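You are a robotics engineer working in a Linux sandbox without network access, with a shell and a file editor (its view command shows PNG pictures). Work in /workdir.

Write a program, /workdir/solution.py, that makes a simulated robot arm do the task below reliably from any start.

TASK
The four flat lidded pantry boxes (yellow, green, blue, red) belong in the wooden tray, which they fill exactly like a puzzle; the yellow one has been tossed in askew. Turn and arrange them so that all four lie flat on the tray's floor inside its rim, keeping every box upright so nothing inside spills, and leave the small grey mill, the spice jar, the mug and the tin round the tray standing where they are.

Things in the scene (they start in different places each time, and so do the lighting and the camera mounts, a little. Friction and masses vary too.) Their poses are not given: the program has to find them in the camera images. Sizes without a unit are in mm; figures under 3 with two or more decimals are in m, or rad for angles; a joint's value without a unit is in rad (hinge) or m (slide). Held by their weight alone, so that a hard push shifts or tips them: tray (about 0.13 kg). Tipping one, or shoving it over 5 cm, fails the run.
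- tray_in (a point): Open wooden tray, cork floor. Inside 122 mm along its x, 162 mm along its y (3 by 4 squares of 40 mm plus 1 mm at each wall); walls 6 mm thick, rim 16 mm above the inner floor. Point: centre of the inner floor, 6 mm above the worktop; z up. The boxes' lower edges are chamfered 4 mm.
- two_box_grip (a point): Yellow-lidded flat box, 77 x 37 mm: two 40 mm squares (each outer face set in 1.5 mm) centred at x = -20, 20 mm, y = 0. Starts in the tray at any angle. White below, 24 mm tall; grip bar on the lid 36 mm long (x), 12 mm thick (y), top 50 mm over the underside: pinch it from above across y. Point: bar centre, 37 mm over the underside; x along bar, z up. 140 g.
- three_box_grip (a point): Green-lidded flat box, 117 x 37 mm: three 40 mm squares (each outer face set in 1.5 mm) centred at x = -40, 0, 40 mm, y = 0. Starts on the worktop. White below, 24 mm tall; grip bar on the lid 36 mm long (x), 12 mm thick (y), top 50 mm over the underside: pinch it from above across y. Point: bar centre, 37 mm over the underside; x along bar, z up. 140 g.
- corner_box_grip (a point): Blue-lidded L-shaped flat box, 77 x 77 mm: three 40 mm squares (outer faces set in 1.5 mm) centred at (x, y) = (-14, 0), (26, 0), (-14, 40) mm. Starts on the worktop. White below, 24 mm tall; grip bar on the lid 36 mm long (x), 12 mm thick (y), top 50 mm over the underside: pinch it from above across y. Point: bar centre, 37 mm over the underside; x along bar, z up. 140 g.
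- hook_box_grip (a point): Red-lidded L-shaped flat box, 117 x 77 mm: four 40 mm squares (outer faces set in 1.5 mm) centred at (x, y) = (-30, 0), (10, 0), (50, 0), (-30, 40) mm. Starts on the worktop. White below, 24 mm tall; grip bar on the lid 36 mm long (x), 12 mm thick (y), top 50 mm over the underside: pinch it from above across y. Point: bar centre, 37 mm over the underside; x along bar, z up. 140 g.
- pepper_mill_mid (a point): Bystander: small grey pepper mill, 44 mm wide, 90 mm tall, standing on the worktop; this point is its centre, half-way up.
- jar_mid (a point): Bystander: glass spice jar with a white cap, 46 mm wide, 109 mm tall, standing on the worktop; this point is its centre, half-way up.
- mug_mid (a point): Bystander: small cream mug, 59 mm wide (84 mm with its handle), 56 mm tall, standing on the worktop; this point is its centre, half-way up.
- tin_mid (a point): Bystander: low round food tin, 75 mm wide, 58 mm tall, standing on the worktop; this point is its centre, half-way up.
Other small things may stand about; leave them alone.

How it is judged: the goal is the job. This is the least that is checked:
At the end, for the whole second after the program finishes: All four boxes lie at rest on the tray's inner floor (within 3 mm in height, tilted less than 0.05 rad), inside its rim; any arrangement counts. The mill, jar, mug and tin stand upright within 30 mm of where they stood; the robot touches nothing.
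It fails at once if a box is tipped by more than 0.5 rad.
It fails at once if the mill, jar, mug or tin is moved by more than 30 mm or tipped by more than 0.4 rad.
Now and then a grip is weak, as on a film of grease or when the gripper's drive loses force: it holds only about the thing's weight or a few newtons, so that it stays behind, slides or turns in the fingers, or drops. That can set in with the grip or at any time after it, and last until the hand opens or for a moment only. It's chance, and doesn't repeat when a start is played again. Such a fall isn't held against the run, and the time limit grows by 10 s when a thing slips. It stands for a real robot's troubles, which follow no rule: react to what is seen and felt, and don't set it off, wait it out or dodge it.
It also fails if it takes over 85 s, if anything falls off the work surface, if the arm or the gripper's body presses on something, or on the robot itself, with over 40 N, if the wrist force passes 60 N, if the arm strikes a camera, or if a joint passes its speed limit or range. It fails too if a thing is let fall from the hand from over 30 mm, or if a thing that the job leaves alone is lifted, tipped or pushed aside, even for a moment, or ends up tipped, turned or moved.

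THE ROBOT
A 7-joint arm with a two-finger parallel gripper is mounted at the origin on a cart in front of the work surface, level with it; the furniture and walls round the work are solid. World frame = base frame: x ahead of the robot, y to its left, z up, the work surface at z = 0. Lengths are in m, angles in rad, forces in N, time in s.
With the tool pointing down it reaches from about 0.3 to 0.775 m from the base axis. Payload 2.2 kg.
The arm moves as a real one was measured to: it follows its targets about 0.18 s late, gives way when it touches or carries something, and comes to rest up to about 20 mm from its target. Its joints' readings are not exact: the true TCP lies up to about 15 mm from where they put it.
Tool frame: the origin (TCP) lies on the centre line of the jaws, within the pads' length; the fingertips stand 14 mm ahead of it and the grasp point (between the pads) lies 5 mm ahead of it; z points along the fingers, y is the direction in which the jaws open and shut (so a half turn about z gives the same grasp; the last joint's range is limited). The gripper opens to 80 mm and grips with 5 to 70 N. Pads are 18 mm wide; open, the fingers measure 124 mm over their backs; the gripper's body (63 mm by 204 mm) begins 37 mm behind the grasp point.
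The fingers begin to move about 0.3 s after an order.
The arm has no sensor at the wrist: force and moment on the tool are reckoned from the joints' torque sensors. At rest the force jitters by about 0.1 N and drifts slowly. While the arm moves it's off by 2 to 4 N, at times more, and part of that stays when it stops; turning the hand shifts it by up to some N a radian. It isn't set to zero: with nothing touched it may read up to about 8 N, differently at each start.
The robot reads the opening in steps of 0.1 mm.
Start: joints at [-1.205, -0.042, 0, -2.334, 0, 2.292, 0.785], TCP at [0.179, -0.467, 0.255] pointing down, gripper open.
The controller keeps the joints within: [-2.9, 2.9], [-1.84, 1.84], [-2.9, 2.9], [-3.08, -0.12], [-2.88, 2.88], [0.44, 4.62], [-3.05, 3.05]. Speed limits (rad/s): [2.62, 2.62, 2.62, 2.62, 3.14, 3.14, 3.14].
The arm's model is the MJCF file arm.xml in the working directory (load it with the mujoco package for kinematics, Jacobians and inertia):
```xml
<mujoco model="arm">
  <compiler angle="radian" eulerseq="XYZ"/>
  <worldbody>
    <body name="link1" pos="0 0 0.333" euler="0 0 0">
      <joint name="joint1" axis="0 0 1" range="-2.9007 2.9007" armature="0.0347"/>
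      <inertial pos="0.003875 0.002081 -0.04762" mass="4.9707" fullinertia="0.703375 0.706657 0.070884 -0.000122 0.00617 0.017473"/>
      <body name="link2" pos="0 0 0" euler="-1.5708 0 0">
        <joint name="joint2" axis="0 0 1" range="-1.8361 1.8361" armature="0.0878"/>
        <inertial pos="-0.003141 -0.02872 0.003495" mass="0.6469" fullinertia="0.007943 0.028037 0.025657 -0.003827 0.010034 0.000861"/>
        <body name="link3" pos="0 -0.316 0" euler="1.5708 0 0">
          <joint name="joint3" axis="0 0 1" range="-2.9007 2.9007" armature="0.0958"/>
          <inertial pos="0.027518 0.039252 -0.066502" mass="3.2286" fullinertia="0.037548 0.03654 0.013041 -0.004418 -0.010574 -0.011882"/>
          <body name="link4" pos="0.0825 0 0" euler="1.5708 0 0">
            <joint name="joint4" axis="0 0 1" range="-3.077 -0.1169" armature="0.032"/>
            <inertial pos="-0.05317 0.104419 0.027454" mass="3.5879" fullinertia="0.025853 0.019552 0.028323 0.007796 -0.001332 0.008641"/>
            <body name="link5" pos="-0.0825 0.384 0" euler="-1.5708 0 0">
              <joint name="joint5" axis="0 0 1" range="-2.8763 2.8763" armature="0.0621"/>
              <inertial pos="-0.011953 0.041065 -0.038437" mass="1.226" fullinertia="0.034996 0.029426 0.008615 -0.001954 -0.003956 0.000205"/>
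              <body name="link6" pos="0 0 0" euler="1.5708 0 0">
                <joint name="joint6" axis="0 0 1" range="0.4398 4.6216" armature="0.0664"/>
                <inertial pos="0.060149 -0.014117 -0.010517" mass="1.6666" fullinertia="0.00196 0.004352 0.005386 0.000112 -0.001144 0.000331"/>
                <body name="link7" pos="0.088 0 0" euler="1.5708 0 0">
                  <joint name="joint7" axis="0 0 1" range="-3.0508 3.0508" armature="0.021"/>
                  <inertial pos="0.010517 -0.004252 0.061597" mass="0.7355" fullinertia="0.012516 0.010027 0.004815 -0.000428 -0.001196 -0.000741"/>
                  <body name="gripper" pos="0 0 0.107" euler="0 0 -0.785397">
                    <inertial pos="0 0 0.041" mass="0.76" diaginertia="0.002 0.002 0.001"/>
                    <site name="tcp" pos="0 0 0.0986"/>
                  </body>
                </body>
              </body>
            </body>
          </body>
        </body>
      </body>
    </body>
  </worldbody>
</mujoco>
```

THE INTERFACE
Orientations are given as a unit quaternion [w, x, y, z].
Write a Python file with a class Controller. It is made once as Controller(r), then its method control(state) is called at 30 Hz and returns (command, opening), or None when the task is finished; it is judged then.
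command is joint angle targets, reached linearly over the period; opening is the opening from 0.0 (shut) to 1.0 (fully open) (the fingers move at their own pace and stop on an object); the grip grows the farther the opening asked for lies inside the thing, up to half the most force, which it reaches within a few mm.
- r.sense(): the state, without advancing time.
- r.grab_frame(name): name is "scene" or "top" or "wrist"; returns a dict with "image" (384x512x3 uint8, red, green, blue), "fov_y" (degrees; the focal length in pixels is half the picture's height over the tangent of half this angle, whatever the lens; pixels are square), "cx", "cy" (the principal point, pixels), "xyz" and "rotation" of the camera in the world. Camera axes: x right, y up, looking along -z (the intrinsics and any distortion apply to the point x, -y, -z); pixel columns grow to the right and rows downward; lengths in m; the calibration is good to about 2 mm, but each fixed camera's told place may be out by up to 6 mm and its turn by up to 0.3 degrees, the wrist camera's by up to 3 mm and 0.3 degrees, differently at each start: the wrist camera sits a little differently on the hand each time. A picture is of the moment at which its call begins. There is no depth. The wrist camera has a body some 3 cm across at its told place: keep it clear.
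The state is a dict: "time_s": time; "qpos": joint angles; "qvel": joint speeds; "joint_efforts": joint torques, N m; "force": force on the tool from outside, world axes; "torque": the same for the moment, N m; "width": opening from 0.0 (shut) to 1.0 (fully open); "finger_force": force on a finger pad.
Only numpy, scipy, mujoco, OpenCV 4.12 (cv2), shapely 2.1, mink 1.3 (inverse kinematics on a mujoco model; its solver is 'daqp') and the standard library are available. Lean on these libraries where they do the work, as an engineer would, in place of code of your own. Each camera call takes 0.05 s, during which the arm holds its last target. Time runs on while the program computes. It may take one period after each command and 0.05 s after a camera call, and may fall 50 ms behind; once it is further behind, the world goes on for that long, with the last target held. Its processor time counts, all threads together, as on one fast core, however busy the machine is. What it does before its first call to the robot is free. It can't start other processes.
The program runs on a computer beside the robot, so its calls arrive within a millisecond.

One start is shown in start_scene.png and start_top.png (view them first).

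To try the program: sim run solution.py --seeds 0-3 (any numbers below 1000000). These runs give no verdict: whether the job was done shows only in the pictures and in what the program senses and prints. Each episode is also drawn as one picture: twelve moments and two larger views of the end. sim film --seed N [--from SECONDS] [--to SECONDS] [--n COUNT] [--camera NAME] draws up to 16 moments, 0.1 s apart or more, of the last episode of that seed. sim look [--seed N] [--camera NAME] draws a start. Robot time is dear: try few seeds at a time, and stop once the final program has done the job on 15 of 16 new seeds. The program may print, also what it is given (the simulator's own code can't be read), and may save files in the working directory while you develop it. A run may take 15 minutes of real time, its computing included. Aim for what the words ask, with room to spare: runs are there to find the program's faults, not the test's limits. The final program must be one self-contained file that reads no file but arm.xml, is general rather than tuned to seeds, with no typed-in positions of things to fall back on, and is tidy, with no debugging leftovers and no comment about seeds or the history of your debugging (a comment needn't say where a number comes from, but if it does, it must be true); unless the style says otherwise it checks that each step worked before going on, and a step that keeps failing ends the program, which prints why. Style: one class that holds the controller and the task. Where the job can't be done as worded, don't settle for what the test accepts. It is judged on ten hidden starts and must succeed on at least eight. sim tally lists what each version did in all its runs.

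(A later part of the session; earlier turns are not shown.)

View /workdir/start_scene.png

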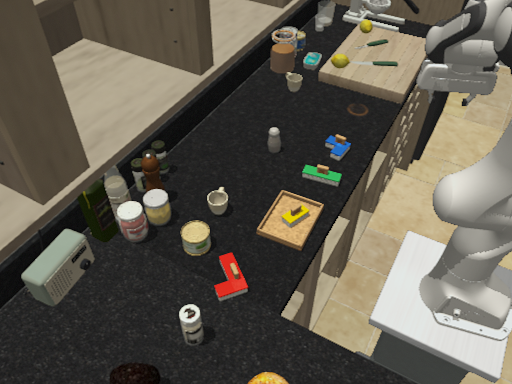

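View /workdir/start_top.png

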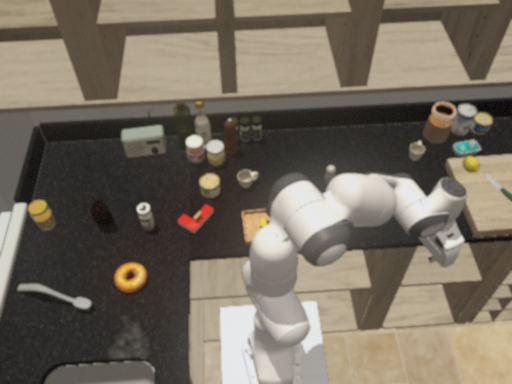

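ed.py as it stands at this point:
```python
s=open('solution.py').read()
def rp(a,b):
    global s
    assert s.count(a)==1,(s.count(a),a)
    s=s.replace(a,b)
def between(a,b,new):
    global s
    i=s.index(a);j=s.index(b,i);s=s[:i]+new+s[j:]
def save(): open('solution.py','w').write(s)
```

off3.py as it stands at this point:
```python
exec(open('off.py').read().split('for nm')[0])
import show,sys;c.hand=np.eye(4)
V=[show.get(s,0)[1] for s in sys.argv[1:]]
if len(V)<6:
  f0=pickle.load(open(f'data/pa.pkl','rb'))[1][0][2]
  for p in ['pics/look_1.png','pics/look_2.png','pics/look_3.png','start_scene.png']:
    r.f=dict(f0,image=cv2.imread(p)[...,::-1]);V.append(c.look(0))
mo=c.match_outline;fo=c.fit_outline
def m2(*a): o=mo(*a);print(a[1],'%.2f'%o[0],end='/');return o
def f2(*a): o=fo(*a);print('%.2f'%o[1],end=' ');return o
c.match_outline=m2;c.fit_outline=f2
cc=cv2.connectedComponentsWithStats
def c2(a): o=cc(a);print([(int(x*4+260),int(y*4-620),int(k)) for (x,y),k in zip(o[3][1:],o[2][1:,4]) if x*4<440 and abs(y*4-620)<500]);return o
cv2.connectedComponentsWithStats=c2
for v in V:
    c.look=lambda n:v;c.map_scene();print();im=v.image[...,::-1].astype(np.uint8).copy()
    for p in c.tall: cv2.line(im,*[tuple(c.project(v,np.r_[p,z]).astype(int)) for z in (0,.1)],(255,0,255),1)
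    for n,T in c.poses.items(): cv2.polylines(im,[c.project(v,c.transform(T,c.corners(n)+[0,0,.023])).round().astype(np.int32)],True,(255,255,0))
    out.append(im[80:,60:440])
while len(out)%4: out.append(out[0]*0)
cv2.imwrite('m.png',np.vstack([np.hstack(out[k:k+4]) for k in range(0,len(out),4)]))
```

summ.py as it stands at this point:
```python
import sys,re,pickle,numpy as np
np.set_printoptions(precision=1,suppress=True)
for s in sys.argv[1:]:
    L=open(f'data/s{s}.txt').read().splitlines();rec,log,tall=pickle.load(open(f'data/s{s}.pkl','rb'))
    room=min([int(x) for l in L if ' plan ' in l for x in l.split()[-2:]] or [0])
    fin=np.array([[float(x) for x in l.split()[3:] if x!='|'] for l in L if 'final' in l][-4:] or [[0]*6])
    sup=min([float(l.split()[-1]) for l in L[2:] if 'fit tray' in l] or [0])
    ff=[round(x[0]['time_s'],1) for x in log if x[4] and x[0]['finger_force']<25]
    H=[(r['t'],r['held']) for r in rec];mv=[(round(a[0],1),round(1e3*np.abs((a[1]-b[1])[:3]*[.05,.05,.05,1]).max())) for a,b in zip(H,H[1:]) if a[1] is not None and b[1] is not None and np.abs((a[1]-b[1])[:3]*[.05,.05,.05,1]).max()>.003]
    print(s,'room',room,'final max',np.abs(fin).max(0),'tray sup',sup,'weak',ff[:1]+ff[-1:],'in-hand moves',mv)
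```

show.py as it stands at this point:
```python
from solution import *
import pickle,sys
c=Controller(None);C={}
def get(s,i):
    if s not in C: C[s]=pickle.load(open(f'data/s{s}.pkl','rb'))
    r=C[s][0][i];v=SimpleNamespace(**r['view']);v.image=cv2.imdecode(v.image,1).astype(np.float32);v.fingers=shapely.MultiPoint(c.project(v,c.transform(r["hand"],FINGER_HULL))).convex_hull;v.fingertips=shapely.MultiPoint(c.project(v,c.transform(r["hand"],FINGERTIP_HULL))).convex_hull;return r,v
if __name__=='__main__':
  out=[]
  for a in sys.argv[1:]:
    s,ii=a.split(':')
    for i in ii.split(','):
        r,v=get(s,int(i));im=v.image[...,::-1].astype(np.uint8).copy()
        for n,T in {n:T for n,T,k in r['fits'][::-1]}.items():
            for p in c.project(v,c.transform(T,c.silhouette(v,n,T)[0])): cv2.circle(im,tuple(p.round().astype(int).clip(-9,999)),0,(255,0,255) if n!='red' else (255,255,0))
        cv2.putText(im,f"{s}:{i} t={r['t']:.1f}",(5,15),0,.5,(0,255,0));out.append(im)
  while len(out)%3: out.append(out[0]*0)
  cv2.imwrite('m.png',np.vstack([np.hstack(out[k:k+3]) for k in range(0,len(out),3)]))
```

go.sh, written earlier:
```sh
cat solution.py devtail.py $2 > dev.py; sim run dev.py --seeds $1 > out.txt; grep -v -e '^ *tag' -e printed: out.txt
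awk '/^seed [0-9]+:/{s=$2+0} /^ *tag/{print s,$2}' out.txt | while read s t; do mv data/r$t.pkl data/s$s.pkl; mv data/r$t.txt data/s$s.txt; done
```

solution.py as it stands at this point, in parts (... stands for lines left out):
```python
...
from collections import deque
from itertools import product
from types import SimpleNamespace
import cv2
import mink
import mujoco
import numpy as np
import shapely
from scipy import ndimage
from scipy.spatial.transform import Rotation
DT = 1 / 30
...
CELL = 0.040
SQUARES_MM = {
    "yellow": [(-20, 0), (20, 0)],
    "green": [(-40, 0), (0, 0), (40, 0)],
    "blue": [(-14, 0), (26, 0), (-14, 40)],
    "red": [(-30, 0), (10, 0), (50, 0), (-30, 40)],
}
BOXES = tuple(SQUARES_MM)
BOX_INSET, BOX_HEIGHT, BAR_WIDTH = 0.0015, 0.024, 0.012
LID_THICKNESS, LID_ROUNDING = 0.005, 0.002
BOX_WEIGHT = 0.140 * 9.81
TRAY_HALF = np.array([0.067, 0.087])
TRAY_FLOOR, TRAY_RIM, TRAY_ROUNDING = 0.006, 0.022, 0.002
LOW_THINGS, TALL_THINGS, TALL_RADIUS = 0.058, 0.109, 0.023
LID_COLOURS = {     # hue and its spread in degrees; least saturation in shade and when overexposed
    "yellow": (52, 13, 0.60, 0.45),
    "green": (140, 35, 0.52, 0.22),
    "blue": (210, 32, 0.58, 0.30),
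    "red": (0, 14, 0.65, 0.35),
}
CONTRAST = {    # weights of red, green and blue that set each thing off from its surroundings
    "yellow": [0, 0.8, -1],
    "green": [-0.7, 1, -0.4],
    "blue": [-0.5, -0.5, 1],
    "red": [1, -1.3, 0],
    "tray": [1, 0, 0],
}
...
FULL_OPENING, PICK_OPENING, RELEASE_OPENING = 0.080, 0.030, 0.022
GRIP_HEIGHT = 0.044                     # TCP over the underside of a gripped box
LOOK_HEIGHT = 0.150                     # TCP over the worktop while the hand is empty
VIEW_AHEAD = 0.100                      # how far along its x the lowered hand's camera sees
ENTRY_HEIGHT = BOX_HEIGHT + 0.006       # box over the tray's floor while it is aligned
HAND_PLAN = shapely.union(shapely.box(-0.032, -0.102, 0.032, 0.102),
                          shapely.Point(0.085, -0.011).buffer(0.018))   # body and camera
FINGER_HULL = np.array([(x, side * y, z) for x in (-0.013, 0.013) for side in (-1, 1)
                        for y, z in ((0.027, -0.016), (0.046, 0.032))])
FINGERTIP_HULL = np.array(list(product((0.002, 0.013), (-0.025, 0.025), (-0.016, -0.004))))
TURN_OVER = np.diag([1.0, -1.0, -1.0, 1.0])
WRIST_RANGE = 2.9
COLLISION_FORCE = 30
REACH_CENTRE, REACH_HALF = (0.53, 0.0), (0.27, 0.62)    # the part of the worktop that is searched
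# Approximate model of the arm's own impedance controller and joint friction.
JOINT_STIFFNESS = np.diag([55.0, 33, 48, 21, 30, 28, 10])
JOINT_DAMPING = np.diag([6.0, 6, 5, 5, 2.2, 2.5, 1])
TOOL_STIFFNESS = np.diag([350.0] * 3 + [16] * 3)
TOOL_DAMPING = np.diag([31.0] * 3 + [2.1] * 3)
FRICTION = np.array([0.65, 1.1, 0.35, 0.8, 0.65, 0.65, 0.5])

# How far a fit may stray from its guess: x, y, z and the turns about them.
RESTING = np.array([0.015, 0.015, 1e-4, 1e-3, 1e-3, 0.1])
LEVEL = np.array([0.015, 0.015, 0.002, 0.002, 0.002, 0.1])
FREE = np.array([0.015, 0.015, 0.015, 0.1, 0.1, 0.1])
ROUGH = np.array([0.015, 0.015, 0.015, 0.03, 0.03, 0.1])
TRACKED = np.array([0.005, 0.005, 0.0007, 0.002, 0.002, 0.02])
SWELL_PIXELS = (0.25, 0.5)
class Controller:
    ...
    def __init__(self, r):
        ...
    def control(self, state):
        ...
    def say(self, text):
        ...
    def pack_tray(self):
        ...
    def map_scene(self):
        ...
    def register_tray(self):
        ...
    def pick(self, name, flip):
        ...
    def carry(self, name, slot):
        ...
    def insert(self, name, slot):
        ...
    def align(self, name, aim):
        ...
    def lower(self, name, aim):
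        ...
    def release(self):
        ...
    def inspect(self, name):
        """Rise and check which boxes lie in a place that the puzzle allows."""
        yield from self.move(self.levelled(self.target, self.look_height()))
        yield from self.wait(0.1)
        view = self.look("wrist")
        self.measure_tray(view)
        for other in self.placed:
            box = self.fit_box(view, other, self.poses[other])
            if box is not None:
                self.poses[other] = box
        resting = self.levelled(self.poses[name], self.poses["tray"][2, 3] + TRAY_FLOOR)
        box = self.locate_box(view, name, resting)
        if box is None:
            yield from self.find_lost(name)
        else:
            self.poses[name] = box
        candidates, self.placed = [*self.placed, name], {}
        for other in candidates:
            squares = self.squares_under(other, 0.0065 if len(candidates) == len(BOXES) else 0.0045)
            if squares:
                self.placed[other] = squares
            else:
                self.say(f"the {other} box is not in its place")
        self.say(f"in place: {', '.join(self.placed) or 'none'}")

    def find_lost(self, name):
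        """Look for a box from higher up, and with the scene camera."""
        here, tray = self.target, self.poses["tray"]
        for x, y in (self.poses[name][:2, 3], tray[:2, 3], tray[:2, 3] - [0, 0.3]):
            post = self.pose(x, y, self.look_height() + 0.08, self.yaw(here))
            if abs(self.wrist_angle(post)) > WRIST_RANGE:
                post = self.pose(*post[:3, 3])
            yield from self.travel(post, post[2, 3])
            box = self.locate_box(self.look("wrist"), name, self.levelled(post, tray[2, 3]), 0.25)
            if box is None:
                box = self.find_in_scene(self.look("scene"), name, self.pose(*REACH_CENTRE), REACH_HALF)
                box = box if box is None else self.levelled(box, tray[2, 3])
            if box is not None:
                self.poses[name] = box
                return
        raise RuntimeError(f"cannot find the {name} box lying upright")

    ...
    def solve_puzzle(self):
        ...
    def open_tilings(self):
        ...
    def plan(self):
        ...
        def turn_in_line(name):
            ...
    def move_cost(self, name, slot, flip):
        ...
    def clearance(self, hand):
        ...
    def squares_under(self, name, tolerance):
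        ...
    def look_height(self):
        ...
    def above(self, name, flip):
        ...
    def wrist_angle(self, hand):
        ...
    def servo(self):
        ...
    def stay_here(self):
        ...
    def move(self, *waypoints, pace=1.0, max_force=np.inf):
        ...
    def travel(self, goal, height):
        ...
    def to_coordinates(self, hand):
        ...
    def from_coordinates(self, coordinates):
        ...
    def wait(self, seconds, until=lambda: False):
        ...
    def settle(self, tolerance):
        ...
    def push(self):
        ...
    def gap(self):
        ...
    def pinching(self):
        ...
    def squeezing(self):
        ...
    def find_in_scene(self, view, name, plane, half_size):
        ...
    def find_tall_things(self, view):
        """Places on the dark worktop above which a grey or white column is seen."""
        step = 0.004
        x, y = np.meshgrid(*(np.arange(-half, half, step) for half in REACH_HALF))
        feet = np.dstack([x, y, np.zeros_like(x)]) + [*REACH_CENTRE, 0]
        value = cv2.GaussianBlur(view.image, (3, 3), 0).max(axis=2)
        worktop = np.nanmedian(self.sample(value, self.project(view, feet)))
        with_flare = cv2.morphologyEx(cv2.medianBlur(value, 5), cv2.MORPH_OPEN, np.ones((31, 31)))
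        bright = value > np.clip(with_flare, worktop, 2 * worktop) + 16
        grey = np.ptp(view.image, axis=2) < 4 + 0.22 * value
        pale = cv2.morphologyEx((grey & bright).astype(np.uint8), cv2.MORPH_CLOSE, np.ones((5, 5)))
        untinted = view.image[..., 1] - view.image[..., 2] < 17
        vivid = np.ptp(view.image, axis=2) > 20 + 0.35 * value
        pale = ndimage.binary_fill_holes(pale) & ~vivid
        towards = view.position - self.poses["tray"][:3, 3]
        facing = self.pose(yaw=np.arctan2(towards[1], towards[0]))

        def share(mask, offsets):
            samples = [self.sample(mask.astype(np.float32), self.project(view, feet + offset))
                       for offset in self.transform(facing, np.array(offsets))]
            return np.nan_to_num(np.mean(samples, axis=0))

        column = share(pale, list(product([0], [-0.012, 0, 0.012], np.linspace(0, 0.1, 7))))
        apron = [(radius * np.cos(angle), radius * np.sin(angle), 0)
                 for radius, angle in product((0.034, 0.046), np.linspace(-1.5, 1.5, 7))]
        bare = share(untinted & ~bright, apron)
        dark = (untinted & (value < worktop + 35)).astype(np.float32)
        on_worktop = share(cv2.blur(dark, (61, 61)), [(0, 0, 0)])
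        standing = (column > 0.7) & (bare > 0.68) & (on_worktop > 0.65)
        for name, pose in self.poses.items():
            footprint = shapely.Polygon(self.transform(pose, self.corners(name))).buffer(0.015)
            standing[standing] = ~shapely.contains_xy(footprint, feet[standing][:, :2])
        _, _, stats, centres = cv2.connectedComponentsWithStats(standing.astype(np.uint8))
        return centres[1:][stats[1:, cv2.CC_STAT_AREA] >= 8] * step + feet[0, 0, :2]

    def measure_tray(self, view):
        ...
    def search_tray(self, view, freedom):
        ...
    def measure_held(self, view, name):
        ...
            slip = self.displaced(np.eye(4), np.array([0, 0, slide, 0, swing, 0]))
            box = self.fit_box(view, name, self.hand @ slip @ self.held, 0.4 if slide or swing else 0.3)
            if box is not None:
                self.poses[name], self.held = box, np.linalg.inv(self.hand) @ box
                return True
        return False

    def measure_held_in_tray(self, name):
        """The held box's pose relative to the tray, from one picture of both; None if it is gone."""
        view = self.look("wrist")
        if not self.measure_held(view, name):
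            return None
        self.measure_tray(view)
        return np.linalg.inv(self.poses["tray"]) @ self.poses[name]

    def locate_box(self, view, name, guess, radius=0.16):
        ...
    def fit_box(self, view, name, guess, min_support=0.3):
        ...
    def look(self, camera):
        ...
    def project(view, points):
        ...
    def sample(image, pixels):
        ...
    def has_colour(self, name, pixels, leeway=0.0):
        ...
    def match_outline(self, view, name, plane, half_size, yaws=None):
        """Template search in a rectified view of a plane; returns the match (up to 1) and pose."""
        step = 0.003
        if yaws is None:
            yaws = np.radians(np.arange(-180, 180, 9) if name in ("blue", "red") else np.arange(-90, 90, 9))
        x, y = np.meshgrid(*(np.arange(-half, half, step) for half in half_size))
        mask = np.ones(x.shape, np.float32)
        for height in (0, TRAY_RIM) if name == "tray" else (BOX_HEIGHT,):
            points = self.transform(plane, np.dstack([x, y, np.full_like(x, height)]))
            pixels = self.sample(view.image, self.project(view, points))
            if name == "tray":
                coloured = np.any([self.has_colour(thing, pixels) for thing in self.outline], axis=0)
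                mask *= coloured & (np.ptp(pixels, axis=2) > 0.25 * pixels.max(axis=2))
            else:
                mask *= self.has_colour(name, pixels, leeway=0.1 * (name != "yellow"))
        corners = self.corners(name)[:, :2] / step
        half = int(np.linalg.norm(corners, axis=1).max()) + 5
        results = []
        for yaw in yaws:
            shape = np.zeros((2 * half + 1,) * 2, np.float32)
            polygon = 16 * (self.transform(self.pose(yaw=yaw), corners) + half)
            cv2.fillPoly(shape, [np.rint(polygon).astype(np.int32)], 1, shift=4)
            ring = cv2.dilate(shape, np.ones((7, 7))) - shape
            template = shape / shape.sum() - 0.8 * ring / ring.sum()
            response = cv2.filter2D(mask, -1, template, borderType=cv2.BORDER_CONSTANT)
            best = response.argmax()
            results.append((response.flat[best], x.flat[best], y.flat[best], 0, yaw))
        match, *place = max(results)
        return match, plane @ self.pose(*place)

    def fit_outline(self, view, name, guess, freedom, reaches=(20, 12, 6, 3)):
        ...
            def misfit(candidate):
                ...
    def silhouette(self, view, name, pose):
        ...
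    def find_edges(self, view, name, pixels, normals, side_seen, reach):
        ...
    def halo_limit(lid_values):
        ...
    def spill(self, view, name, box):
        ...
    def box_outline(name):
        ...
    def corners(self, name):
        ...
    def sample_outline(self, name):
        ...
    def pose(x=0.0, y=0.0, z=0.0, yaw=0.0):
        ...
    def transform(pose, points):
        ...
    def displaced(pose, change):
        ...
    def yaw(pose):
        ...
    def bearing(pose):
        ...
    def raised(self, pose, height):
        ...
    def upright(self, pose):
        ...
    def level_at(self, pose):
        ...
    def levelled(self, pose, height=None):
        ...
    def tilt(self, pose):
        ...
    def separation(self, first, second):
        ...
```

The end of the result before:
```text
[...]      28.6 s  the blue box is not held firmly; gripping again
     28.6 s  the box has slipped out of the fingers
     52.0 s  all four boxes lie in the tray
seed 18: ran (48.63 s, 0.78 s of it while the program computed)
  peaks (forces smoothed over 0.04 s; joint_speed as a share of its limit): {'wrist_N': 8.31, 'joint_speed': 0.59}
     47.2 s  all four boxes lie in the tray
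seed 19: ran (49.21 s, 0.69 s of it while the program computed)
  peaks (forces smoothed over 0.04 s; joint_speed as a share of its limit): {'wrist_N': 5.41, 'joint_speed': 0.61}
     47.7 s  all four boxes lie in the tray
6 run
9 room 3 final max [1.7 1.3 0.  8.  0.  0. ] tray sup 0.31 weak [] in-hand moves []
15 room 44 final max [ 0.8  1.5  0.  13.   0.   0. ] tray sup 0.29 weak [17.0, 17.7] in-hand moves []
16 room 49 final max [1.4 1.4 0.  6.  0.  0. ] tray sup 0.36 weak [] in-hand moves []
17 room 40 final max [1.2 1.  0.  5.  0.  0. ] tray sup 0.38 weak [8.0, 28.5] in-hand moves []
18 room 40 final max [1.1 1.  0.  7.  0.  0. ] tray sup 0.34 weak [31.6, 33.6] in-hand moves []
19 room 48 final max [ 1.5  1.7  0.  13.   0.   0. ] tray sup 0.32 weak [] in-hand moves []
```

```bash
cd /workdir; python - <<'E'
from ed import *
rp('''            start, pinched = self.target, self.held
            yield from self.move(self.raised(start, 0.018))
''','''            rest_height, pinched = self.poses[name][2, 3], self.held
            yield from self.move(self.raised(self.target, 0.012))
''')
rp('''            yield from self.move(start, max_force=8)
''','''            if self.pinching():
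                lifted = self.poses[name][2, 3] - rest_height
                yield from self.move(self.raised(self.target, -lifted), pace=0.6, max_force=8)
''')
rp('''        standing = (column > 0.7) & (bare > 0.68) & (on_worktop > 0.65)''','''        flanks = share(dark, list(product([0], [-0.048, -0.036, 0.036, 0.048], [0.01, 0.03, 0.05])))
        standing = (column > 0.7) & (bare > 0.68) & (flanks > 0.68) & (on_worktop > 0.58)''')
save()
E
python off3.py $(seq 4 19) | cut -c77- | grep .; python off3.py | cut -c77- | grep .
cat > inj.py <<'E'

Dev = Controller
class Controller(Dev):
    """development only: forces one drop"""
    def __init__(s,r):
        super().__init__(r); s.rng=np.random.default_rng(); s.k=s.rng.integers(1,4); s.dist=s.rng.choice([.015,.03,.05,.08,.14]); s.t0=None
    def control(s,st):
        o=super().control(st)
        if o is None: return o
        if s.t0 is None and s.held is not None and len(s.placed)==s.k and np.linalg.norm((s.poses['tray']@s.slot-s.hand)[:2,3])<s.dist+.03:
            s.t0=st['time_s']; s.say('FORCED DROP k=%d d=%.3f'%(s.k,s.dist))
        return (o[0],.2) if s.t0 and st['time_s']<s.t0+.35 else o
E
bash go.sh 20-23 inj.py | grep -v -e drawn; python summ.py 20 21 22 23
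```

```text
 [(644, -216, 63), (480, 226, 99), (635, 310, 94)]
 [(658, -298, 81), (640, 306, 81), (498, 382, 2), (475, 414, 98)]
 [(653, -10, 8), (628, 4, 1), (642, 20, 43), (635, 290, 53), (451, 415, 94)]
 [(464, -438, 2), (446, -389, 147), (636, -254, 90), (643, -38, 51)]
 [(450, -222, 118), (640, -20, 60), (646, 244, 51), (664, 228, 1)]
 [(444, -211, 134), (618, -206, 73), (647, 255, 63)]
 [(637, -49, 75), (628, 270, 102), (481, 411, 107), (516, 396, 1)]
 [(497, -398, 138), (638, -286, 4), (626, -252, 66), (616, -268, 1), (630, 280, 72)]
 [(504, -444, 1), (485, -388, 139), (508, -412, 1), (654, -215, 92), (647, 287, 61)]
 [(453, -227, 136), (623, -213, 104), (628, 254, 70)]
 [(441, -207, 132), (660, -11, 66), (619, 300, 81)]
 [(626, -211, 78), (636, -39, 79), (475, 414, 112)]
 [(466, -215, 113), (625, -198, 66), (632, 247, 62)]
 [(644, 211, 70), (454, 419, 97)]
 [(632, -184, 67), (638, 232, 6), (620, 260, 34), (498, 413, 104)]
 [(443, -402, 129), (625, 46, 55), (633, 299, 62)]
 [(591, -288, 72), (622, 48, 72), (434, 197, 101)]
 [(612, -164, 58), (648, 4, 70), (441, 242, 97)]
 [(426, -378, 125), (625, 15, 69), (600, 16, 1), (635, 262, 65)]
 [(619, -282, 69), (629, 42, 103), (472, 400, 104), (492, 372, 1), (504, 372, 1)]
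seed 20: ran (67.27 s, 0.93 s of it while the program computed)
  peaks (forces smoothed over 0.04 s; joint_speed as a share of its limit): {'wrist_N': 9.4, 'joint_speed': 0.58}
     13.1 s  in place: yellow
     25.0 s  in place: yellow, blue
     31.2 s  FORCED DROP k=2 d=0.080
     32.2 s  the box has slipped out of the fingers
     33.4 s  the blue box is not in its place
     33.4 s  the green box is not in its place
     33.4 s  in place: yellow
     42.4 s  in place: yellow, green
     52.5 s  in place: yellow, green, blue
     65.7 s  in place: yellow, green, blue, red
     65.7 s  all four boxes lie in the tray
seed 21: ran (56.31 s, 2.06 s of it while the program computed)
  peaks (forces smoothed over 0.04 s; joint_speed as a share of its limit): {'wrist_N': 11.22, 'joint_speed': 0.58}
     13.8 s  in place: yellow
     25.0 s  in place: yellow, blue
     31.8 s  FORCED DROP k=2 d=0.015
     32.7 s  the box has slipped out of the fingers
     36.6 s  the blue box is not in its place
     36.6 s  the red box is not in its place
     36.6 s  in place: yellow
     46.8 s  in place: yellow, blue
     54.6 s  giving up: cannot find the red box lying upright
seed 22: ran (59.58 s, 0.9 s of it while the program computed)
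  peaks (forces smoothed over 0.04 s; joint_speed as a share of its limit): {'wrist_N': 8.4, 'joint_speed': 0.58}
     13.6 s  in place: yellow
     25.8 s  in place: yellow, green
     32.4 s  FORCED DROP k=2 d=0.050
     34.6 s  the box has slipped out of the fingers
     36.0 s  the red box is not in its place
     36.0 s  in place: yellow, green
     46.1 s  in place: yellow, green, red
     58.1 s  in place: yellow, green, red, blue
     58.1 s  all four boxes lie in the tray
seed 23: ran (47.88 s, 0.69 s of it while the program computed)
  peaks (forces smoothed over 0.04 s; joint_speed as a share of its limit): {'wrist_N': 3.94, 'joint_speed': 0.58}
     12.4 s  in place: yellow
     25.8 s  in place: yellow, green
     37.1 s  in place: yellow, green, blue
     44.2 s  FORCED DROP k=3 d=0.050
     45.2 s  the box has slipped out of the fingers
     46.4 s  in place: yellow, green, blue, red
     46.4 s  all four boxes lie in the tray
4 run
20 room 32 final max [ 1.2  1.2  0.  28.   0.   0. ] tray sup 0.3 weak [31.5, 32.2] in-hand moves []
21 room 61 final max [ 53.   26.5   4.5 816.    3.    1. ] tray sup 0.3 weak [32.1, 32.6] in-hand moves []
22 room 60 final max [2.2 1.9 0.  6.  0.  0. ] tray sup 0.31 weak [32.7, 34.6] in-hand moves [(33.1, 68)]
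23 room 44 final max [ 3.1  1.9  0.  60.   0.   0. ] tray sup 0.37 weak [44.5, 45.1] in-hand moves []
```

```bash
cd /workdir; N(){ awk -v a=$2 -v b=$3 '$2=="look"&&$1>a&&$1<b{print $3}' data/s$1.txt | paste -sd,; }; python show.py 20:$(N 20 33 33.6) 21:$(N 21 33 37),$(N 21 46 49) 22:$(N 22 32.5 36.1) 23:$(N 23 46 47); awk '$1>32&&$1<37' data/s21.txt | grep -v 'fit red'; awk '$1>32&&$1<36.1' data/s22.txt | grep -v 'fit red';  grep final data/s23.txt | tail -4; sim film --seed 21 --from 31.8 --to 55 --n 12 --camera wrist
```

View /workdir/m.png

```text
32.68 ## the box has slipped out of the fingers
33.88 look 23 inspect<pack_tray
33.88     fit tray 478.7 4.3 7.3 | -248 -18 -23  0.66
33.88     fit yellow 493.8 -19.3 14.9 | -233 -44 -9  0.78
33.88     fit yellow 494.0 -19.3 14.1 | -227 -18 -23  0.78
33.88     fit blue 522.4 29.4 13.3 | 1344 -40 -3  0.82
33.88     fit blue 522.5 30.0 13.9 | 1355 -17 -23  0.91
35.27 look 24 find_lost<inspect
35.27 look 25 find_lost<inspect
36.60 look 26 find_lost<inspect
36.60 look 27 find_lost<inspect
36.60   final yellow 0.9 0.8 -0.0 | 21 0 -0
36.60   final blue 1.6 3.7 0.0 | 32 -0 -0
36.60 ## the blue box is not in its place
36.60   final red 53.0 26.5 -4.5 | -816 -3 1
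36.60 ## the red box is not in its place
36.60 ## in place: yellow
36.60 plan blue 40.0 34.0 6.0 | 1571 0 0 flip 0.0 room 82 87
32.39 ## FORCED DROP k=2 d=0.050
33.12 look 24 measure_held_in_tray<measure_held_in_tray
33.12     spill 0.048
33.12   held True 9.9 -3.1 -112.8 | 3114 -41 -228 gap 12.6 ff 0.0
33.12     fit tray 462.6 -23.2 5.5 | 86 -11 -23  0.69
33.12   rel -10.3 4.2 4.5 | -39 42 229 F [ 0.9 -2.8 -2.1]
34.35 look 25 measure_held_in_tray<measure_held_in_tray
34.35   held False 9.9 -3.1 -112.8 | 3114 -41 -228 gap 0.4 ff 0.0
34.60 ## the box has slipped out of the fingers
36.00 look 26 inspect<pack_tray
36.00     fit tray 463.1 -24.1 5.3 | 83 -12 -23  0.71
36.00     fit yellow 427.0 -67.7 10.4 | -1490 -11 -35  0.64
36.00     fit yellow 427.0 -67.6 11.0 | -1490 -12 -23  0.62
36.00     fit green 457.7 38.4 8.2 | 83 -25 -31  0.79
36.00     fit green 458.1 38.1 10.4 | 84 -12 -23  0.78
36.00   final yellow 0.4 0.5 -0.0 | -3 0 0
36.00   final green 0.3 2.3 -0.0 | 1 0 -0
36.00   final red -1.4 3.4 -0.0 | -51 -0 0
36.00 ## the red box is not in its place
36.00 ## in place: yellow, green
36.00 plan red 10.0 20.0 6.0 | 3142 0 0 flip 3.1 room 68 66
46.38   final yellow 2.2 -0.7 -0.0 | 60 -0 -0
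46.38   final green -0.2 -0.3 0.0 | -10 -0 0
46.38   final blue -2.0 -0.6 0.0 | 40 0 -0
46.38   final red 3.1 1.9 0.0 | -2 -0 0
picture: /workdir/pics/part_0_21.png
```

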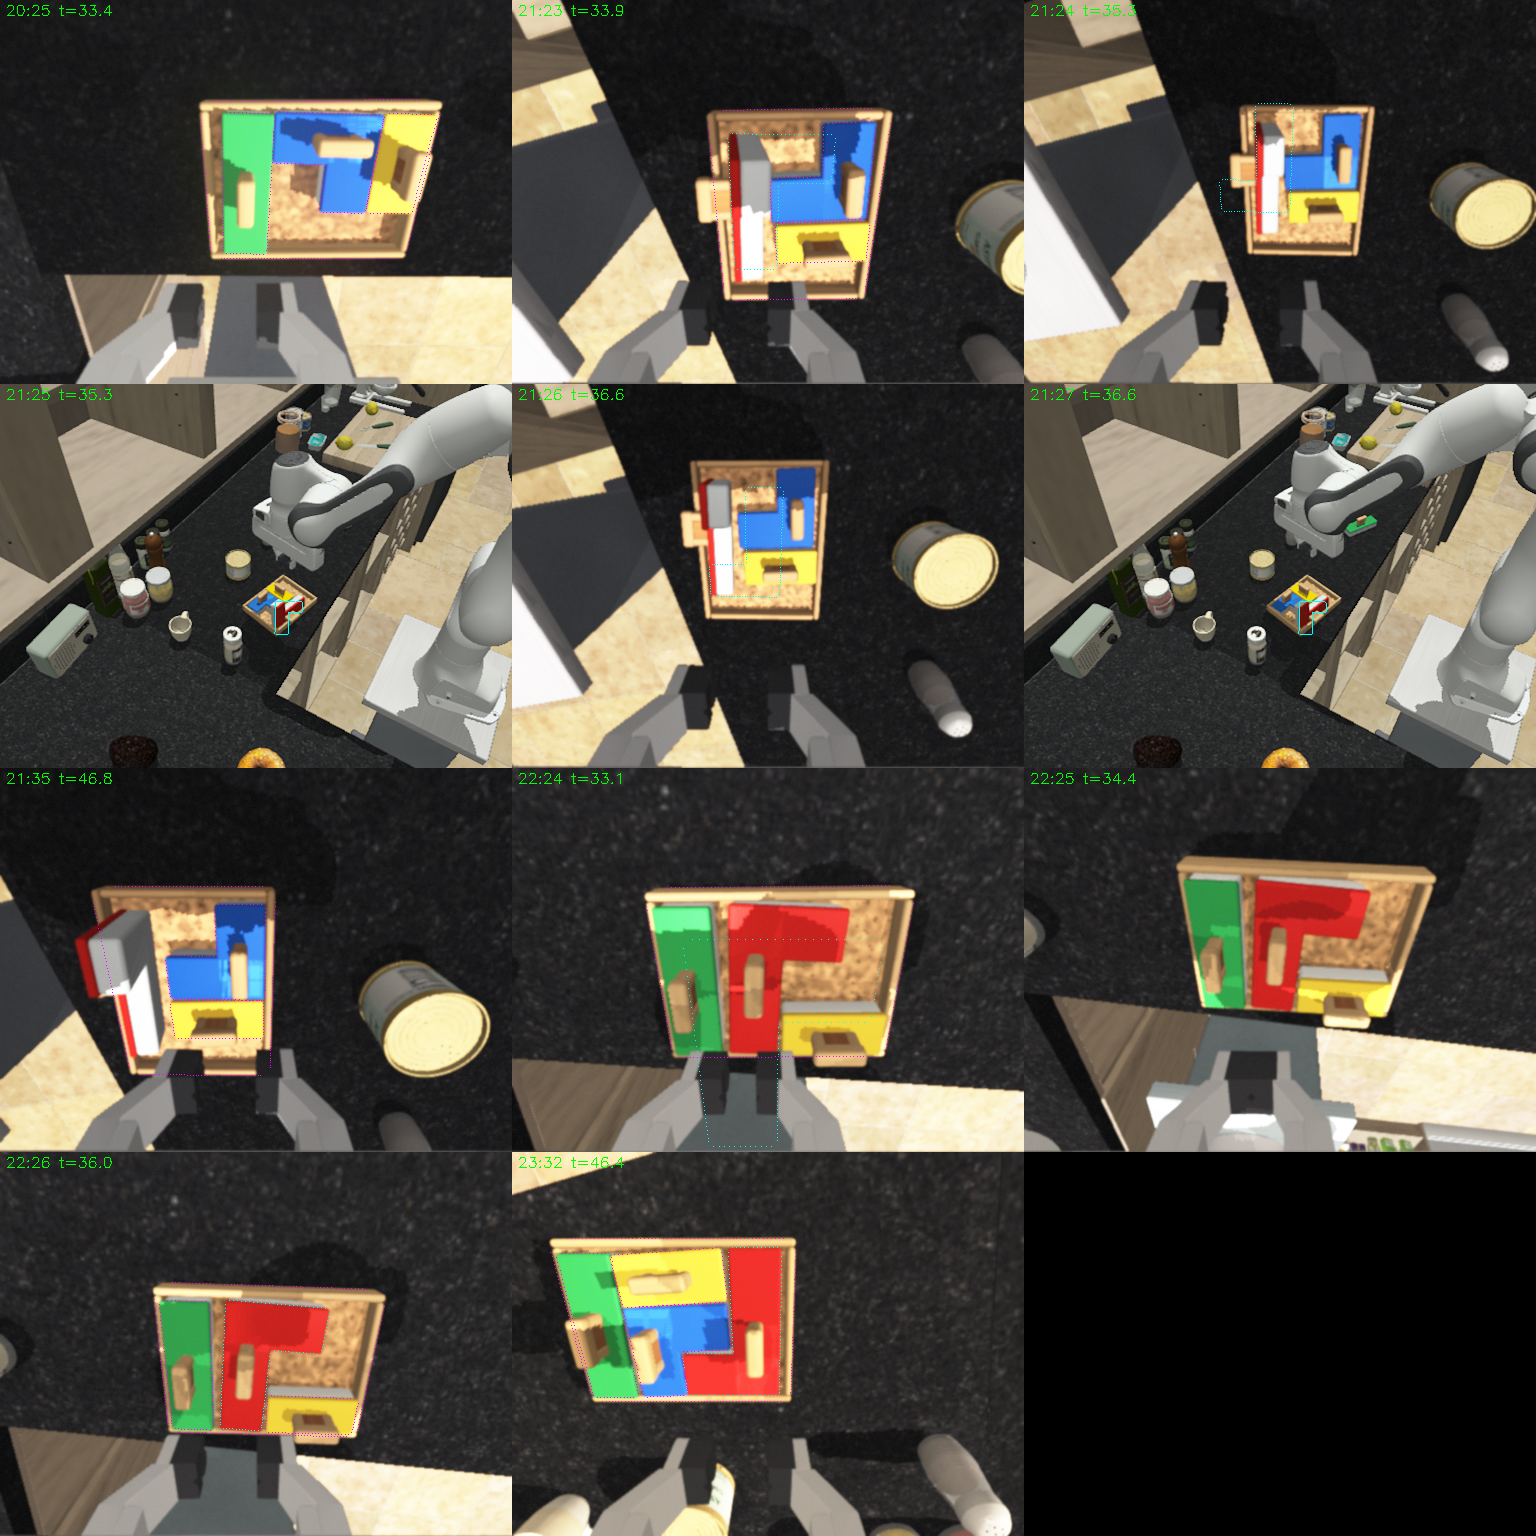

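```bash
cd /workdir; python - <<'E'
from ed import *
rp('''            if box is not None:
                self.poses[name], self.held =''','''            if box is not None and self.between_pads(box):
                self.poses[name], self.held =''')
rp('''    def measure_held_in_tray''','''    def between_pads(self, box):
        tcp = self.transform(np.linalg.inv(box), self.hand[:3, 3])
        return (np.abs(tcp - [0, 0, GRIP_HEIGHT]) < [0.027, 0.01, 0.024]).all()

    def measure_held_in_tray''')
rp('''        """Places on the dark worktop above which a grey or white column is seen."""''','''        """Places where a grey or white column is seen, with bare worktop before and beside it."""''')
rp("# How far a fit may stray from its guess: x, y, z and the turns about them.","# How far a fit may stray from its guess: x, y, z and the turns about them; the outline's swelling.")
rp("FINGER_HULL = np.array([(x","# Points round the fingers, whose edges must not be taken for those of the tray or a lid.\nFINGER_HULL = np.array([(x")
rp('''        """Rise and check which boxes lie in a place that the puzzle allows."""''','''        """Rise and check which boxes lie in their places, leaving room for those to come."""''')
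rp('''        for other in candidates:
            squares = self.squares_under(other, 0.0065 if len(candidates) == len(BOXES) else 0.0045)
''','''        tolerance = 0.008 if len(candidates) == len(BOXES) else 0.0045
        for other in candidates:
            squares = self.squares_under(other, tolerance)
''')
rp('''            yaws = np.radians(np.arange(-180, 180, 9) if name in ("blue", "red") else np.arange(-90, 90, 9))
''','''            span = 180 if name in ("blue", "red") else 90
            yaws = np.radians(np.arange(-span, span, 9))
''')
save()
E
awk 'length>104' solution.py; sed -n '20,80p;130,325p;500,640p' solution.py
```

```bash
cd /workdir; sim run solution.py --seeds 100-107 | tee fin1.txt | grep -v -e 'in place: ' -e printed
```

```text
                start, freedom, share = tray @ self.pose(x, y, TRAY_FLOOR, self.yaw(in_tray)), RESTING, 0.75
        return np.linalg.norm(self.transform(first, probes) - self.transform(second, probes), axis=1).max()
import shapely
from scipy import ndimage
from scipy.spatial.transform import Rotation

DT = 1 / 30

# The things.
CELL = 0.040
SQUARES_MM = {
    "yellow": [(-20, 0), (20, 0)],
    "green": [(-40, 0), (0, 0), (40, 0)],
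    "blue": [(-14, 0), (26, 0), (-14, 40)],
    "red": [(-30, 0), (10, 0), (50, 0), (-30, 40)],
}
BOXES = tuple(SQUARES_MM)
BOX_INSET, BOX_HEIGHT, BAR_WIDTH = 0.0015, 0.024, 0.012
LID_THICKNESS, LID_ROUNDING = 0.005, 0.002
BOX_WEIGHT = 0.140 * 9.81
TRAY_HALF = np.array([0.067, 0.087])
TRAY_FLOOR, TRAY_RIM, TRAY_ROUNDING = 0.006, 0.022, 0.002
LOW_THINGS, TALL_THINGS, TALL_RADIUS = 0.058, 0.109, 0.023
LID_COLOURS = {     # hue and its spread in degrees; least saturation in shade and when overexposed
    "yellow": (52, 13, 0.60, 0.45),
    "green": (140, 35, 0.52, 0.22),
    "blue": (210, 32, 0.58, 0.30),
    "red": (0, 14, 0.65, 0.35),
}
CONTRAST = {    # weights of red, green and blue that set each thing off from its surroundings
    "yellow": [0, 0.8, -1],
    "green": [-0.7, 1, -0.4],
    "blue": [-0.5, -0.5, 1],
    "red": [1, -1.3, 0],
    "tray": [1, 0, 0],
}

# The hand.
FULL_OPENING, PICK_OPENING, RELEASE_OPENING = 0.080, 0.030, 0.022
GRIP_HEIGHT = 0.044                     # TCP over the underside of a gripped box
LOOK_HEIGHT = 0.150                     # TCP over the worktop while the hand is empty
VIEW_AHEAD = 0.100                      # how far along its x the lowered hand's camera sees
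ENTRY_HEIGHT = BOX_HEIGHT + 0.006       # box over the tray's floor while it is aligned
HAND_PLAN = shapely.union(shapely.box(-0.032, -0.102, 0.032, 0.102),
                          shapely.Point(0.085, -0.011).buffer(0.018))   # body and camera
# Points round the fingers, whose edges must not be taken for those of the tray or a lid.
FINGER_HULL = np.array([(x, side * y, z) for x in (-0.013, 0.013) for side in (-1, 1)
                        for y, z in ((0.027, -0.016), (0.046, 0.032))])
FINGERTIP_HULL = np.array(list(product((0.002, 0.013), (-0.025, 0.025), (-0.016, -0.004))))
TURN_OVER = np.diag([1.0, -1.0, -1.0, 1.0])
WRIST_RANGE = 2.9
COLLISION_FORCE = 30
REACH_CENTRE, REACH_HALF = (0.53, 0.0), (0.27, 0.62)    # the part of the worktop that is searched

# Approximate model of the arm's own impedance controller and joint friction.
JOINT_STIFFNESS = np.diag([55.0, 33, 48, 21, 30, 28, 10])
JOINT_DAMPING = np.diag([6.0, 6, 5, 5, 2.2, 2.5, 1])
TOOL_STIFFNESS = np.diag([350.0] * 3 + [16] * 3)
TOOL_DAMPING = np.diag([31.0] * 3 + [2.1] * 3)
FRICTION = np.array([0.65, 1.1, 0.35, 0.8, 0.65, 0.65, 0.5])

# How far a fit may stray from its guess: x, y, z and the turns about them; the outline's swelling.
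RESTING = np.array([0.015, 0.015, 1e-4, 1e-3, 1e-3, 0.1])
        self.hand[:3, :3] = tcp.xmat.reshape(3, 3) @ TURN_OVER[:3, :3]
        if self.target is None:
            self.stay_here()
        try:
            next(self.task)
        except StopIteration:
            return None
        except RuntimeError as reason:
            self.say(f"giving up: {reason}")
            return None
        return self.servo(), self.opening / FULL_OPENING

    def say(self, text):
        print(f"{self.state['time_s']:5.1f} s  {text}")

    # ------------------------------------------------------------------ the task

    def pack_tray(self):
        self.map_scene()
        yield from self.register_tray()
        attempts = dict.fromkeys(BOXES, 0)
        while len(self.placed) < len(BOXES):
            name, slot, flip = self.plan()
            attempts[name] += 1
            if attempts[name] > 5:
                raise RuntimeError(f"the {name} box is not in place after five attempts")
            if not (yield from self.pick(name, flip)):
                continue
            if (yield from self.carry(name, slot)):
                yield from self.insert(name, slot)
            yield from self.release()
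            yield from self.inspect(name)
        self.say("all four boxes lie in the tray")

    def map_scene(self):
        """Find everything roughly with the scene camera."""
        view = self.look("scene")
        for name in ("tray", *BOXES):
            if name == "yellow":
                floor = self.raised(self.poses["tray"], TRAY_FLOOR)
                self.poses[name] = self.find_in_scene(view, name, floor, TRAY_HALF + 0.02)
            else:
                self.poses[name] = self.find_in_scene(view, name, self.pose(*REACH_CENTRE), REACH_HALF)
            if self.poses[name] is None:
                raise RuntimeError(f"cannot find the {name} outline in the scene")
        self.tall = self.find_tall_things(view)

    def register_tray(self):
        """Measure the tray from the wrist and carry the rough map over to the arm's frame."""
        name, _, flip = self.plan()
        yield from self.travel(self.raised(self.above(name, flip), 0.02), self.target[2, 3])
        rough = self.poses["tray"]
        tray, support = self.search_tray(self.look("wrist"), ROUGH)
        if support < 0.6 or abs(tray[2, 3]) > 0.025 or self.separation(tray, rough) > 0.055:
            raise RuntimeError("the wrist camera does not confirm the tray's place")
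        self.poses["tray"] = tray
        shift = self.upright(tray) @ np.linalg.inv(self.upright(rough))
        self.tall = self.transform(shift, self.tall)
        for name in BOXES:
            self.poses[name] = self.levelled(shift @ self.poses[name])

    def pick(self, name, flip):
        """Pinch a box's bar and lift it clear; tell whether it came along firmly."""
        self.opening = PICK_OPENING
        yield from self.travel(self.above(name, flip), self.look_height())
        expected = self.poses[name]
        box = self.locate_box(self.look("wrist"), name, expected)
        if box is None:
            yield from self.find_lost(name)
            return False
        self.poses[name] = box
        if abs(self.yaw(np.linalg.inv(expected) @ box)) > 0.12:
            return False
        if self.tilt(box) > 0.6:
            raise RuntimeError(f"the {name} box has fallen over")

        grip = self.pose(yaw=flip) @ self.pose(y=-self.jaw_offset, z=GRIP_HEIGHT)
        if self.clearance(box @ grip) < -0.005:
            raise RuntimeError(f"no room for the hand at the {name} box")
        yield from self.move(box @ grip @ self.pose(z=0.04), box @ grip, max_force=12)
        yield from self.settle(0.0015)
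        box = self.fit_box(self.look("wrist"), name, box)
        if box is None or abs((box @ grip)[2, 3] - self.hand[2, 3]) > 0.008:
            self.say(f"the fingers did not get round the {name} box's bar")
            return False
        if self.separation(box @ grip, self.target) > 0.0015:
            yield from self.move(box @ grip)

        self.opening = 0.0
        yield from self.wait(1.2, until=self.squeezing)
        yield from self.wait(0.1)
        self.held = np.linalg.inv(self.hand) @ box
        if self.measure_held(self.look("wrist"), name):
            rest_height, pinched = self.poses[name][2, 3], self.held
            yield from self.move(self.raised(self.target, 0.012))
            yield from self.wait(0.1)
            if (self.measure_held(self.look("wrist"), name) and self.squeezing()
                    and self.separation(self.held, pinched) < 0.004):
                self.jaw_offset = self.transform(self.held, np.array([0, 0, GRIP_HEIGHT]))[1]
                return True
            if self.pinching():
                lifted = self.poses[name][2, 3] - rest_height
                yield from self.move(self.raised(self.target, -lifted), pace=0.6, max_force=8)
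        self.say(f"the {name} box is not held firmly; gripping again")
        yield from self.release()
        return False

    def carry(self, name, slot):
        """Bring the box over its slot, as low as is safe; tell whether it is still held."""
        goal = self.poses["tray"] @ slot @ np.linalg.inv(self.held)
        route = shapely.LineString([self.target[:2, 3], goal[:2, 3]])
        reach = np.linalg.norm(self.corners(name), axis=1).max() + TALL_RADIUS + 0.02
        passes_tall = shapely.dwithin(route, shapely.points(self.tall), reach).any()
        clear = TALL_THINGS + 0.028 if passes_tall else LOW_THINGS + 0.02
        goal[2, 3] = self.poses["tray"][2, 3] + GRIP_HEIGHT + LOW_THINGS + 0.02
        for _ in self.travel(goal, self.poses["tray"][2, 3] + GRIP_HEIGHT + clear):
            if self.pinching():
                self.poses[name] = self.hand @ self.held
            yield
        return self.pinching()

    def insert(self, name, slot):
        """Lower the box into its slot.  Ends with the box on the floor or out of the fingers."""
        nudges = [(0, 0), (0, 0), (0.002, 0.002), (-0.002, -0.002), (0.002, -0.002), (-0.002, 0.002)]
        for nudge in nudges:
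            aim = self.pose(*nudge) @ slot
            if (yield from self.align(name, self.raised(aim, ENTRY_HEIGHT))):
                entry = self.target
                if (yield from self.lower(name, aim)):
                    return
                if self.pinching():
                    self.say(f"the {name} box did not reach the floor; aligning again")
                    yield from self.move(entry)
            if not self.pinching():
                return
        raise RuntimeError(f"the {name} box does not go into its place")

    def align(self, name, aim):
        """Steer the held box to a pose in the tray's frame; False if it is lost or obstructed."""
        for _ in range(6):
            box = self.measure_held_in_tray(name)
            if box is None:
                yield from self.wait(0.2)
                return False
            error = self.transform(box, self.corners(name)) - self.transform(aim, self.corners(name))
            if np.abs(error[:, :2]).max() < 0.001 and np.abs(error[:, 2]).max() < 0.004:
                break
            goal = self.poses["tray"] @ aim @ np.linalg.inv(self.held)
            if not (yield from self.move(goal, max_force=10)):
                yield from self.move(self.raised(self.target, 0.015))
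                return False
            yield from self.settle(0.0007)
        return True

    def lower(self, name, aim):
        """Let the held box down to the tray's floor; tell whether it got there."""
        height = ENTRY_HEIGHT
        for _ in range(2):
            over = self.poses["tray"] @ self.raised(aim, height) @ np.linalg.inv(self.held)
            unhindered = yield from self.move(self.raised(over, -height - 0.001), pace=0.5, max_force=8)
            yield from self.wait(0.15)
            self.stay_here()
            box = self.measure_held_in_tray(name)
            if box is None:
                return False
            height = box[2, 3] - TRAY_FLOOR
            if height < 0.0025:
                return True
            if not unhindered:
                break
        return False

    def release(self):
        if not self.pinching():
            self.say("the box has slipped out of the fingers")
        self.opening = RELEASE_OPENING
        self.held = None
        if not (yield from self.wait(1.5, until=lambda: self.gap() > RELEASE_OPENING - 0.003)):
            raise RuntimeError("the fingers do not open")

    def inspect(self, name):
        """Rise and check which boxes lie in their places, leaving room for those to come."""
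        yield from self.move(self.levelled(self.target, self.look_height()))
        yield from self.wait(0.1)
        view = self.look("wrist")
        self.measure_tray(view)
        for other in self.placed:
            box = self.fit_box(view, other, self.poses[other])
            if box is not None:
                self.poses[other] = box
        resting = self.levelled(self.poses[name], self.poses["tray"][2, 3] + TRAY_FLOOR)
        box = self.locate_box(view, name, resting)
        if box is None:
            yield from self.find_lost(name)
        else:
            self.poses[name] = box
        up, across = self.target.copy(), goal.copy()
        up[2, 3] = across[2, 3] = height
        yield from self.move(up, across, goal)
        yield from self.wait(0.2)
        self.free_force = np.mean(self.forces, axis=0)

    def to_coordinates(self, hand):
        """Position, wrist angle and lean: a straight line in these keeps the wrist in range."""
        lean = Rotation.align_vectors(hand[:3, 2], [0, 0, 1])[0].as_rotvec()
        return np.array([*hand[:3, 3], self.wrist_angle(hand), *lean[:2]])

    def from_coordinates(self, coordinates):
        x, y, z, wrist, *lean = coordinates
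        hand = self.pose(x, y, z, np.pi / 4 + np.arctan2(y, x) - wrist)
        return self.displaced(hand, np.array([0, 0, 0, *lean, 0]))

    def wait(self, seconds, until=lambda: False):
        for _ in range(round(seconds / DT)):
            if until():
                return True
            yield
        return until()

    def settle(self, tolerance):
        yield from self.wait(0.1)
        yield from self.wait(0.6, until=lambda: self.separation(self.hand, self.target) < tolerance)

    def push(self):
        return np.mean(self.forces, axis=0) - self.free_force

    def gap(self):
        return self.state["width"] * FULL_OPENING

    def pinching(self):
        return self.gap() > BAR_WIDTH / 2

    def squeezing(self):
        return self.state["finger_force"] > 20

    # ------------------------------------------------------------------ measuring

    def find_in_scene(self, view, name, plane, half_size):
        """Rough pose of a thing that stands somewhere on a rectangle of a plane, or None."""
        match, guess = self.match_outline(view, name, plane, half_size)
        pose, support = self.fit_outline(view, name, guess, RESTING, (4, 3))
        return pose if match > 0.3 and support > 0.3 else None

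    def find_tall_things(self, view):
        """Places where a grey or white column is seen, with bare worktop before and beside it."""
        step = 0.004
        x, y = np.meshgrid(*(np.arange(-half, half, step) for half in REACH_HALF))
        feet = np.dstack([x, y, np.zeros_like(x)]) + [*REACH_CENTRE, 0]
        value = cv2.GaussianBlur(view.image, (3, 3), 0).max(axis=2)
        worktop = np.nanmedian(self.sample(value, self.project(view, feet)))
        with_flare = cv2.morphologyEx(cv2.medianBlur(value, 5), cv2.MORPH_OPEN, np.ones((31, 31)))
        bright = value > np.clip(with_flare, worktop, 2 * worktop) + 16
        grey = np.ptp(view.image, axis=2) < 4 + 0.22 * value
        pale = cv2.morphologyEx((grey & bright).astype(np.uint8), cv2.MORPH_CLOSE, np.ones((5, 5)))
        untinted = view.image[..., 1] - view.image[..., 2] < 17
        vivid = np.ptp(view.image, axis=2) > 20 + 0.35 * value
        pale = ndimage.binary_fill_holes(pale) & ~vivid
        towards = view.position - self.poses["tray"][:3, 3]
        facing = self.pose(yaw=np.arctan2(towards[1], towards[0]))

        def share(mask, offsets):
            samples = [self.sample(mask.astype(np.float32), self.project(view, feet + offset))
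                       for offset in self.transform(facing, np.array(offsets))]
            return np.nan_to_num(np.mean(samples, axis=0))

        column = share(pale, list(product([0], [-0.012, 0, 0.012], np.linspace(0, 0.1, 7))))
        apron = [(radius * np.cos(angle), radius * np.sin(angle), 0)
                 for radius, angle in product((0.034, 0.046), np.linspace(-1.5, 1.5, 7))]
        bare = share(untinted & ~bright, apron)
        dark = (untinted & (value < worktop + 35)).astype(np.float32)
        on_worktop = share(cv2.blur(dark, (61, 61)), [(0, 0, 0)])
        flanks = share(dark, list(product([0], [-0.048, -0.036, 0.036, 0.048], [0.01, 0.03, 0.05])))
        standing = (column > 0.7) & (bare > 0.68) & (flanks > 0.68) & (on_worktop > 0.58)
        for name, pose in self.poses.items():
            footprint = shapely.Polygon(self.transform(pose, self.corners(name))).buffer(0.015)
            standing[standing] = ~shapely.contains_xy(footprint, feet[standing][:, :2])
        _, _, stats, centres = cv2.connectedComponentsWithStats(standing.astype(np.uint8))
        return centres[1:][stats[1:, cv2.CC_STAT_AREA] >= 8] * step + feet[0, 0, :2]

    def measure_tray(self, view):
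        """Update the tray's pose, and with it those of the boxes in it."""
        old = self.poses["tray"]
        new, support = self.fit_outline(view, "tray", old, TRACKED)
        if support < 0.28:
            moved, moved_support = self.search_tray(view, TRACKED)
            if moved_support > support + 0.12:
                new, support = moved, moved_support
        if support < 0.05 or self.separation(old, new) > 0.05:
            raise RuntimeError("the wrist camera has lost the tray")
        for name in self.placed:
            self.poses[name] = new @ np.linalg.inv(old) @ self.poses[name]
        self.poses["tray"] = new

    def search_tray(self, view, freedom):
        yaws = np.linspace(-0.3, 0.3, 7)
        guess = self.match_outline(view, "tray", self.poses["tray"], (0.14, 0.16), yaws)[1]
        return self.fit_outline(view, "tray", guess, freedom, (30, 16, 8, 4, 3))

    def measure_held(self, view, name):
        """Update the box's pose in the hand, where it may have slid or swung between the pads."""
        if not self.pinching():
            return False
        for slide, swing in product((0, -0.01), (0, 0.2, -0.2, 0.4, -0.4)):
            slip = self.displaced(np.eye(4), np.array([0, 0, slide, 0, swing, 0]))
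            box = self.fit_box(view, name, self.hand @ slip @ self.held, 0.4 if slide or swing else 0.3)
            if box is not None and self.between_pads(box):
                self.poses[name], self.held = box, np.linalg.inv(self.hand) @ box
                return True
        return False

    def between_pads(self, box):
        tcp = self.transform(np.linalg.inv(box), self.hand[:3, 3])
        return (np.abs(tcp - [0, 0, GRIP_HEIGHT]) < [0.027, 0.01, 0.024]).all()

    def measure_held_in_tray(self, name):
        """The held box's pose relative to the tray, from one picture of both; None if it is gone."""
        view = self.look("wrist")
        if not self.measure_held(view, name):
            return None
        self.measure_tray(view)
        return np.linalg.inv(self.poses["tray"]) @ self.poses[name]

    def locate_box(self, view, name, guess, radius=0.16):
        """Pose of a box that is at the guess or lies, perhaps tilted, somewhere round it."""
        box = self.fit_box(view, name, guess, 0.6)
        if box is not None:
            return box
        leans = [(0, 0), (0.3, 0), (-0.3, 0), (0, 0.3), (0, -0.3)]
        for rise in (0, 0.02, 0.04):
            plane = self.levelled(guess, self.poses["tray"][2, 3] + rise)
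            match, flat = self.match_outline(view, name, plane, (radius, radius))
            for lean in leans if match > 0.25 else ():
                tilted = flat @ self.displaced(np.eye(4), np.array([0, 0, 0, *lean, 0.0]))
                box = self.fit_box(view, name, tilted, 0.55)
                if box is not None:
                    return box
        return None
```

```text
seed 100: ran (48.62 s, 0.67 s of it while the program computed)
  peaks (forces smoothed over 0.04 s; joint_speed as a share of its limit): {'wrist_N': 8.25, 'joint_speed': 0.56}
     47.2 s  all four boxes lie in the tray
seed 101: ran (58.67 s, 0.62 s of it while the program computed)
  peaks (forces smoothed over 0.04 s; joint_speed as a share of its limit): {'wrist_N': 6.07, 'joint_speed': 0.59}
     57.2 s  all four boxes lie in the tray
seed 102: ran (56.42 s, 0.63 s of it while the program computed)
  peaks (forces smoothed over 0.04 s; joint_speed as a share of its limit): {'wrist_N': 6.12, 'joint_speed': 0.58}
     19.0 s  the red box is not held firmly; gripping again
     55.0 s  all four boxes lie in the tray
seed 103: ran (54.87 s, 0.63 s of it while the program computed)
  peaks (forces smoothed over 0.04 s; joint_speed as a share of its limit): {'wrist_N': 4.87, 'joint_speed': 0.58}
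     53.5 s  all four boxes lie in the tray
seed 104: ran (56.98 s, 0.65 s of it while the program computed)
  peaks (forces smoothed over 0.04 s; joint_speed as a share of its limit): {'wrist_N': 9.44, 'joint_speed': 0.59}
     32.3 s  the blue box is not held firmly; gripping again
     55.6 s  all four boxes lie in the tray
seed 105: ran (50.62 s, 0.63 s of it while the program computed)
  peaks (forces smoothed over 0.04 s; joint_speed as a share of its limit): {'wrist_N': 3.97, 'joint_speed': 0.58}
     49.2 s  all four boxes lie in the tray
seed 106: ran (50.0 s, 0.62 s of it while the program computed)
  peaks (forces smoothed over 0.04 s; joint_speed as a share of its limit): {'wrist_N': 7.93, 'joint_speed': 0.58}
     48.6 s  all four boxes lie in the tray
seed 107: ran (47.65 s, 0.63 s of it while the program computed)
  peaks (forces smoothed over 0.04 s; joint_speed as a share of its limit): {'wrist_N': 8.49, 'joint_speed': 0.56}
     46.2 s  all four boxes lie in the tray
seed 100 drawn, picture: /workdir/pics/film_45_100.png
seed 101 drawn, picture: /workdir/pics/film_45_101.png
seed 102 drawn, picture: /workdir/pics/film_45_102.png
seed 103 drawn, picture: /workdir/pics/film_45_103.png
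seed 104 drawn, picture: /workdir/pics/film_45_104.png
seed 105 drawn, picture: /workdir/pics/film_45_105.png
seed 106 drawn, picture: /workdir/pics/film_45_106.png
seed 107 drawn, picture: /workdir/pics/film_45_107.png
8 run
```

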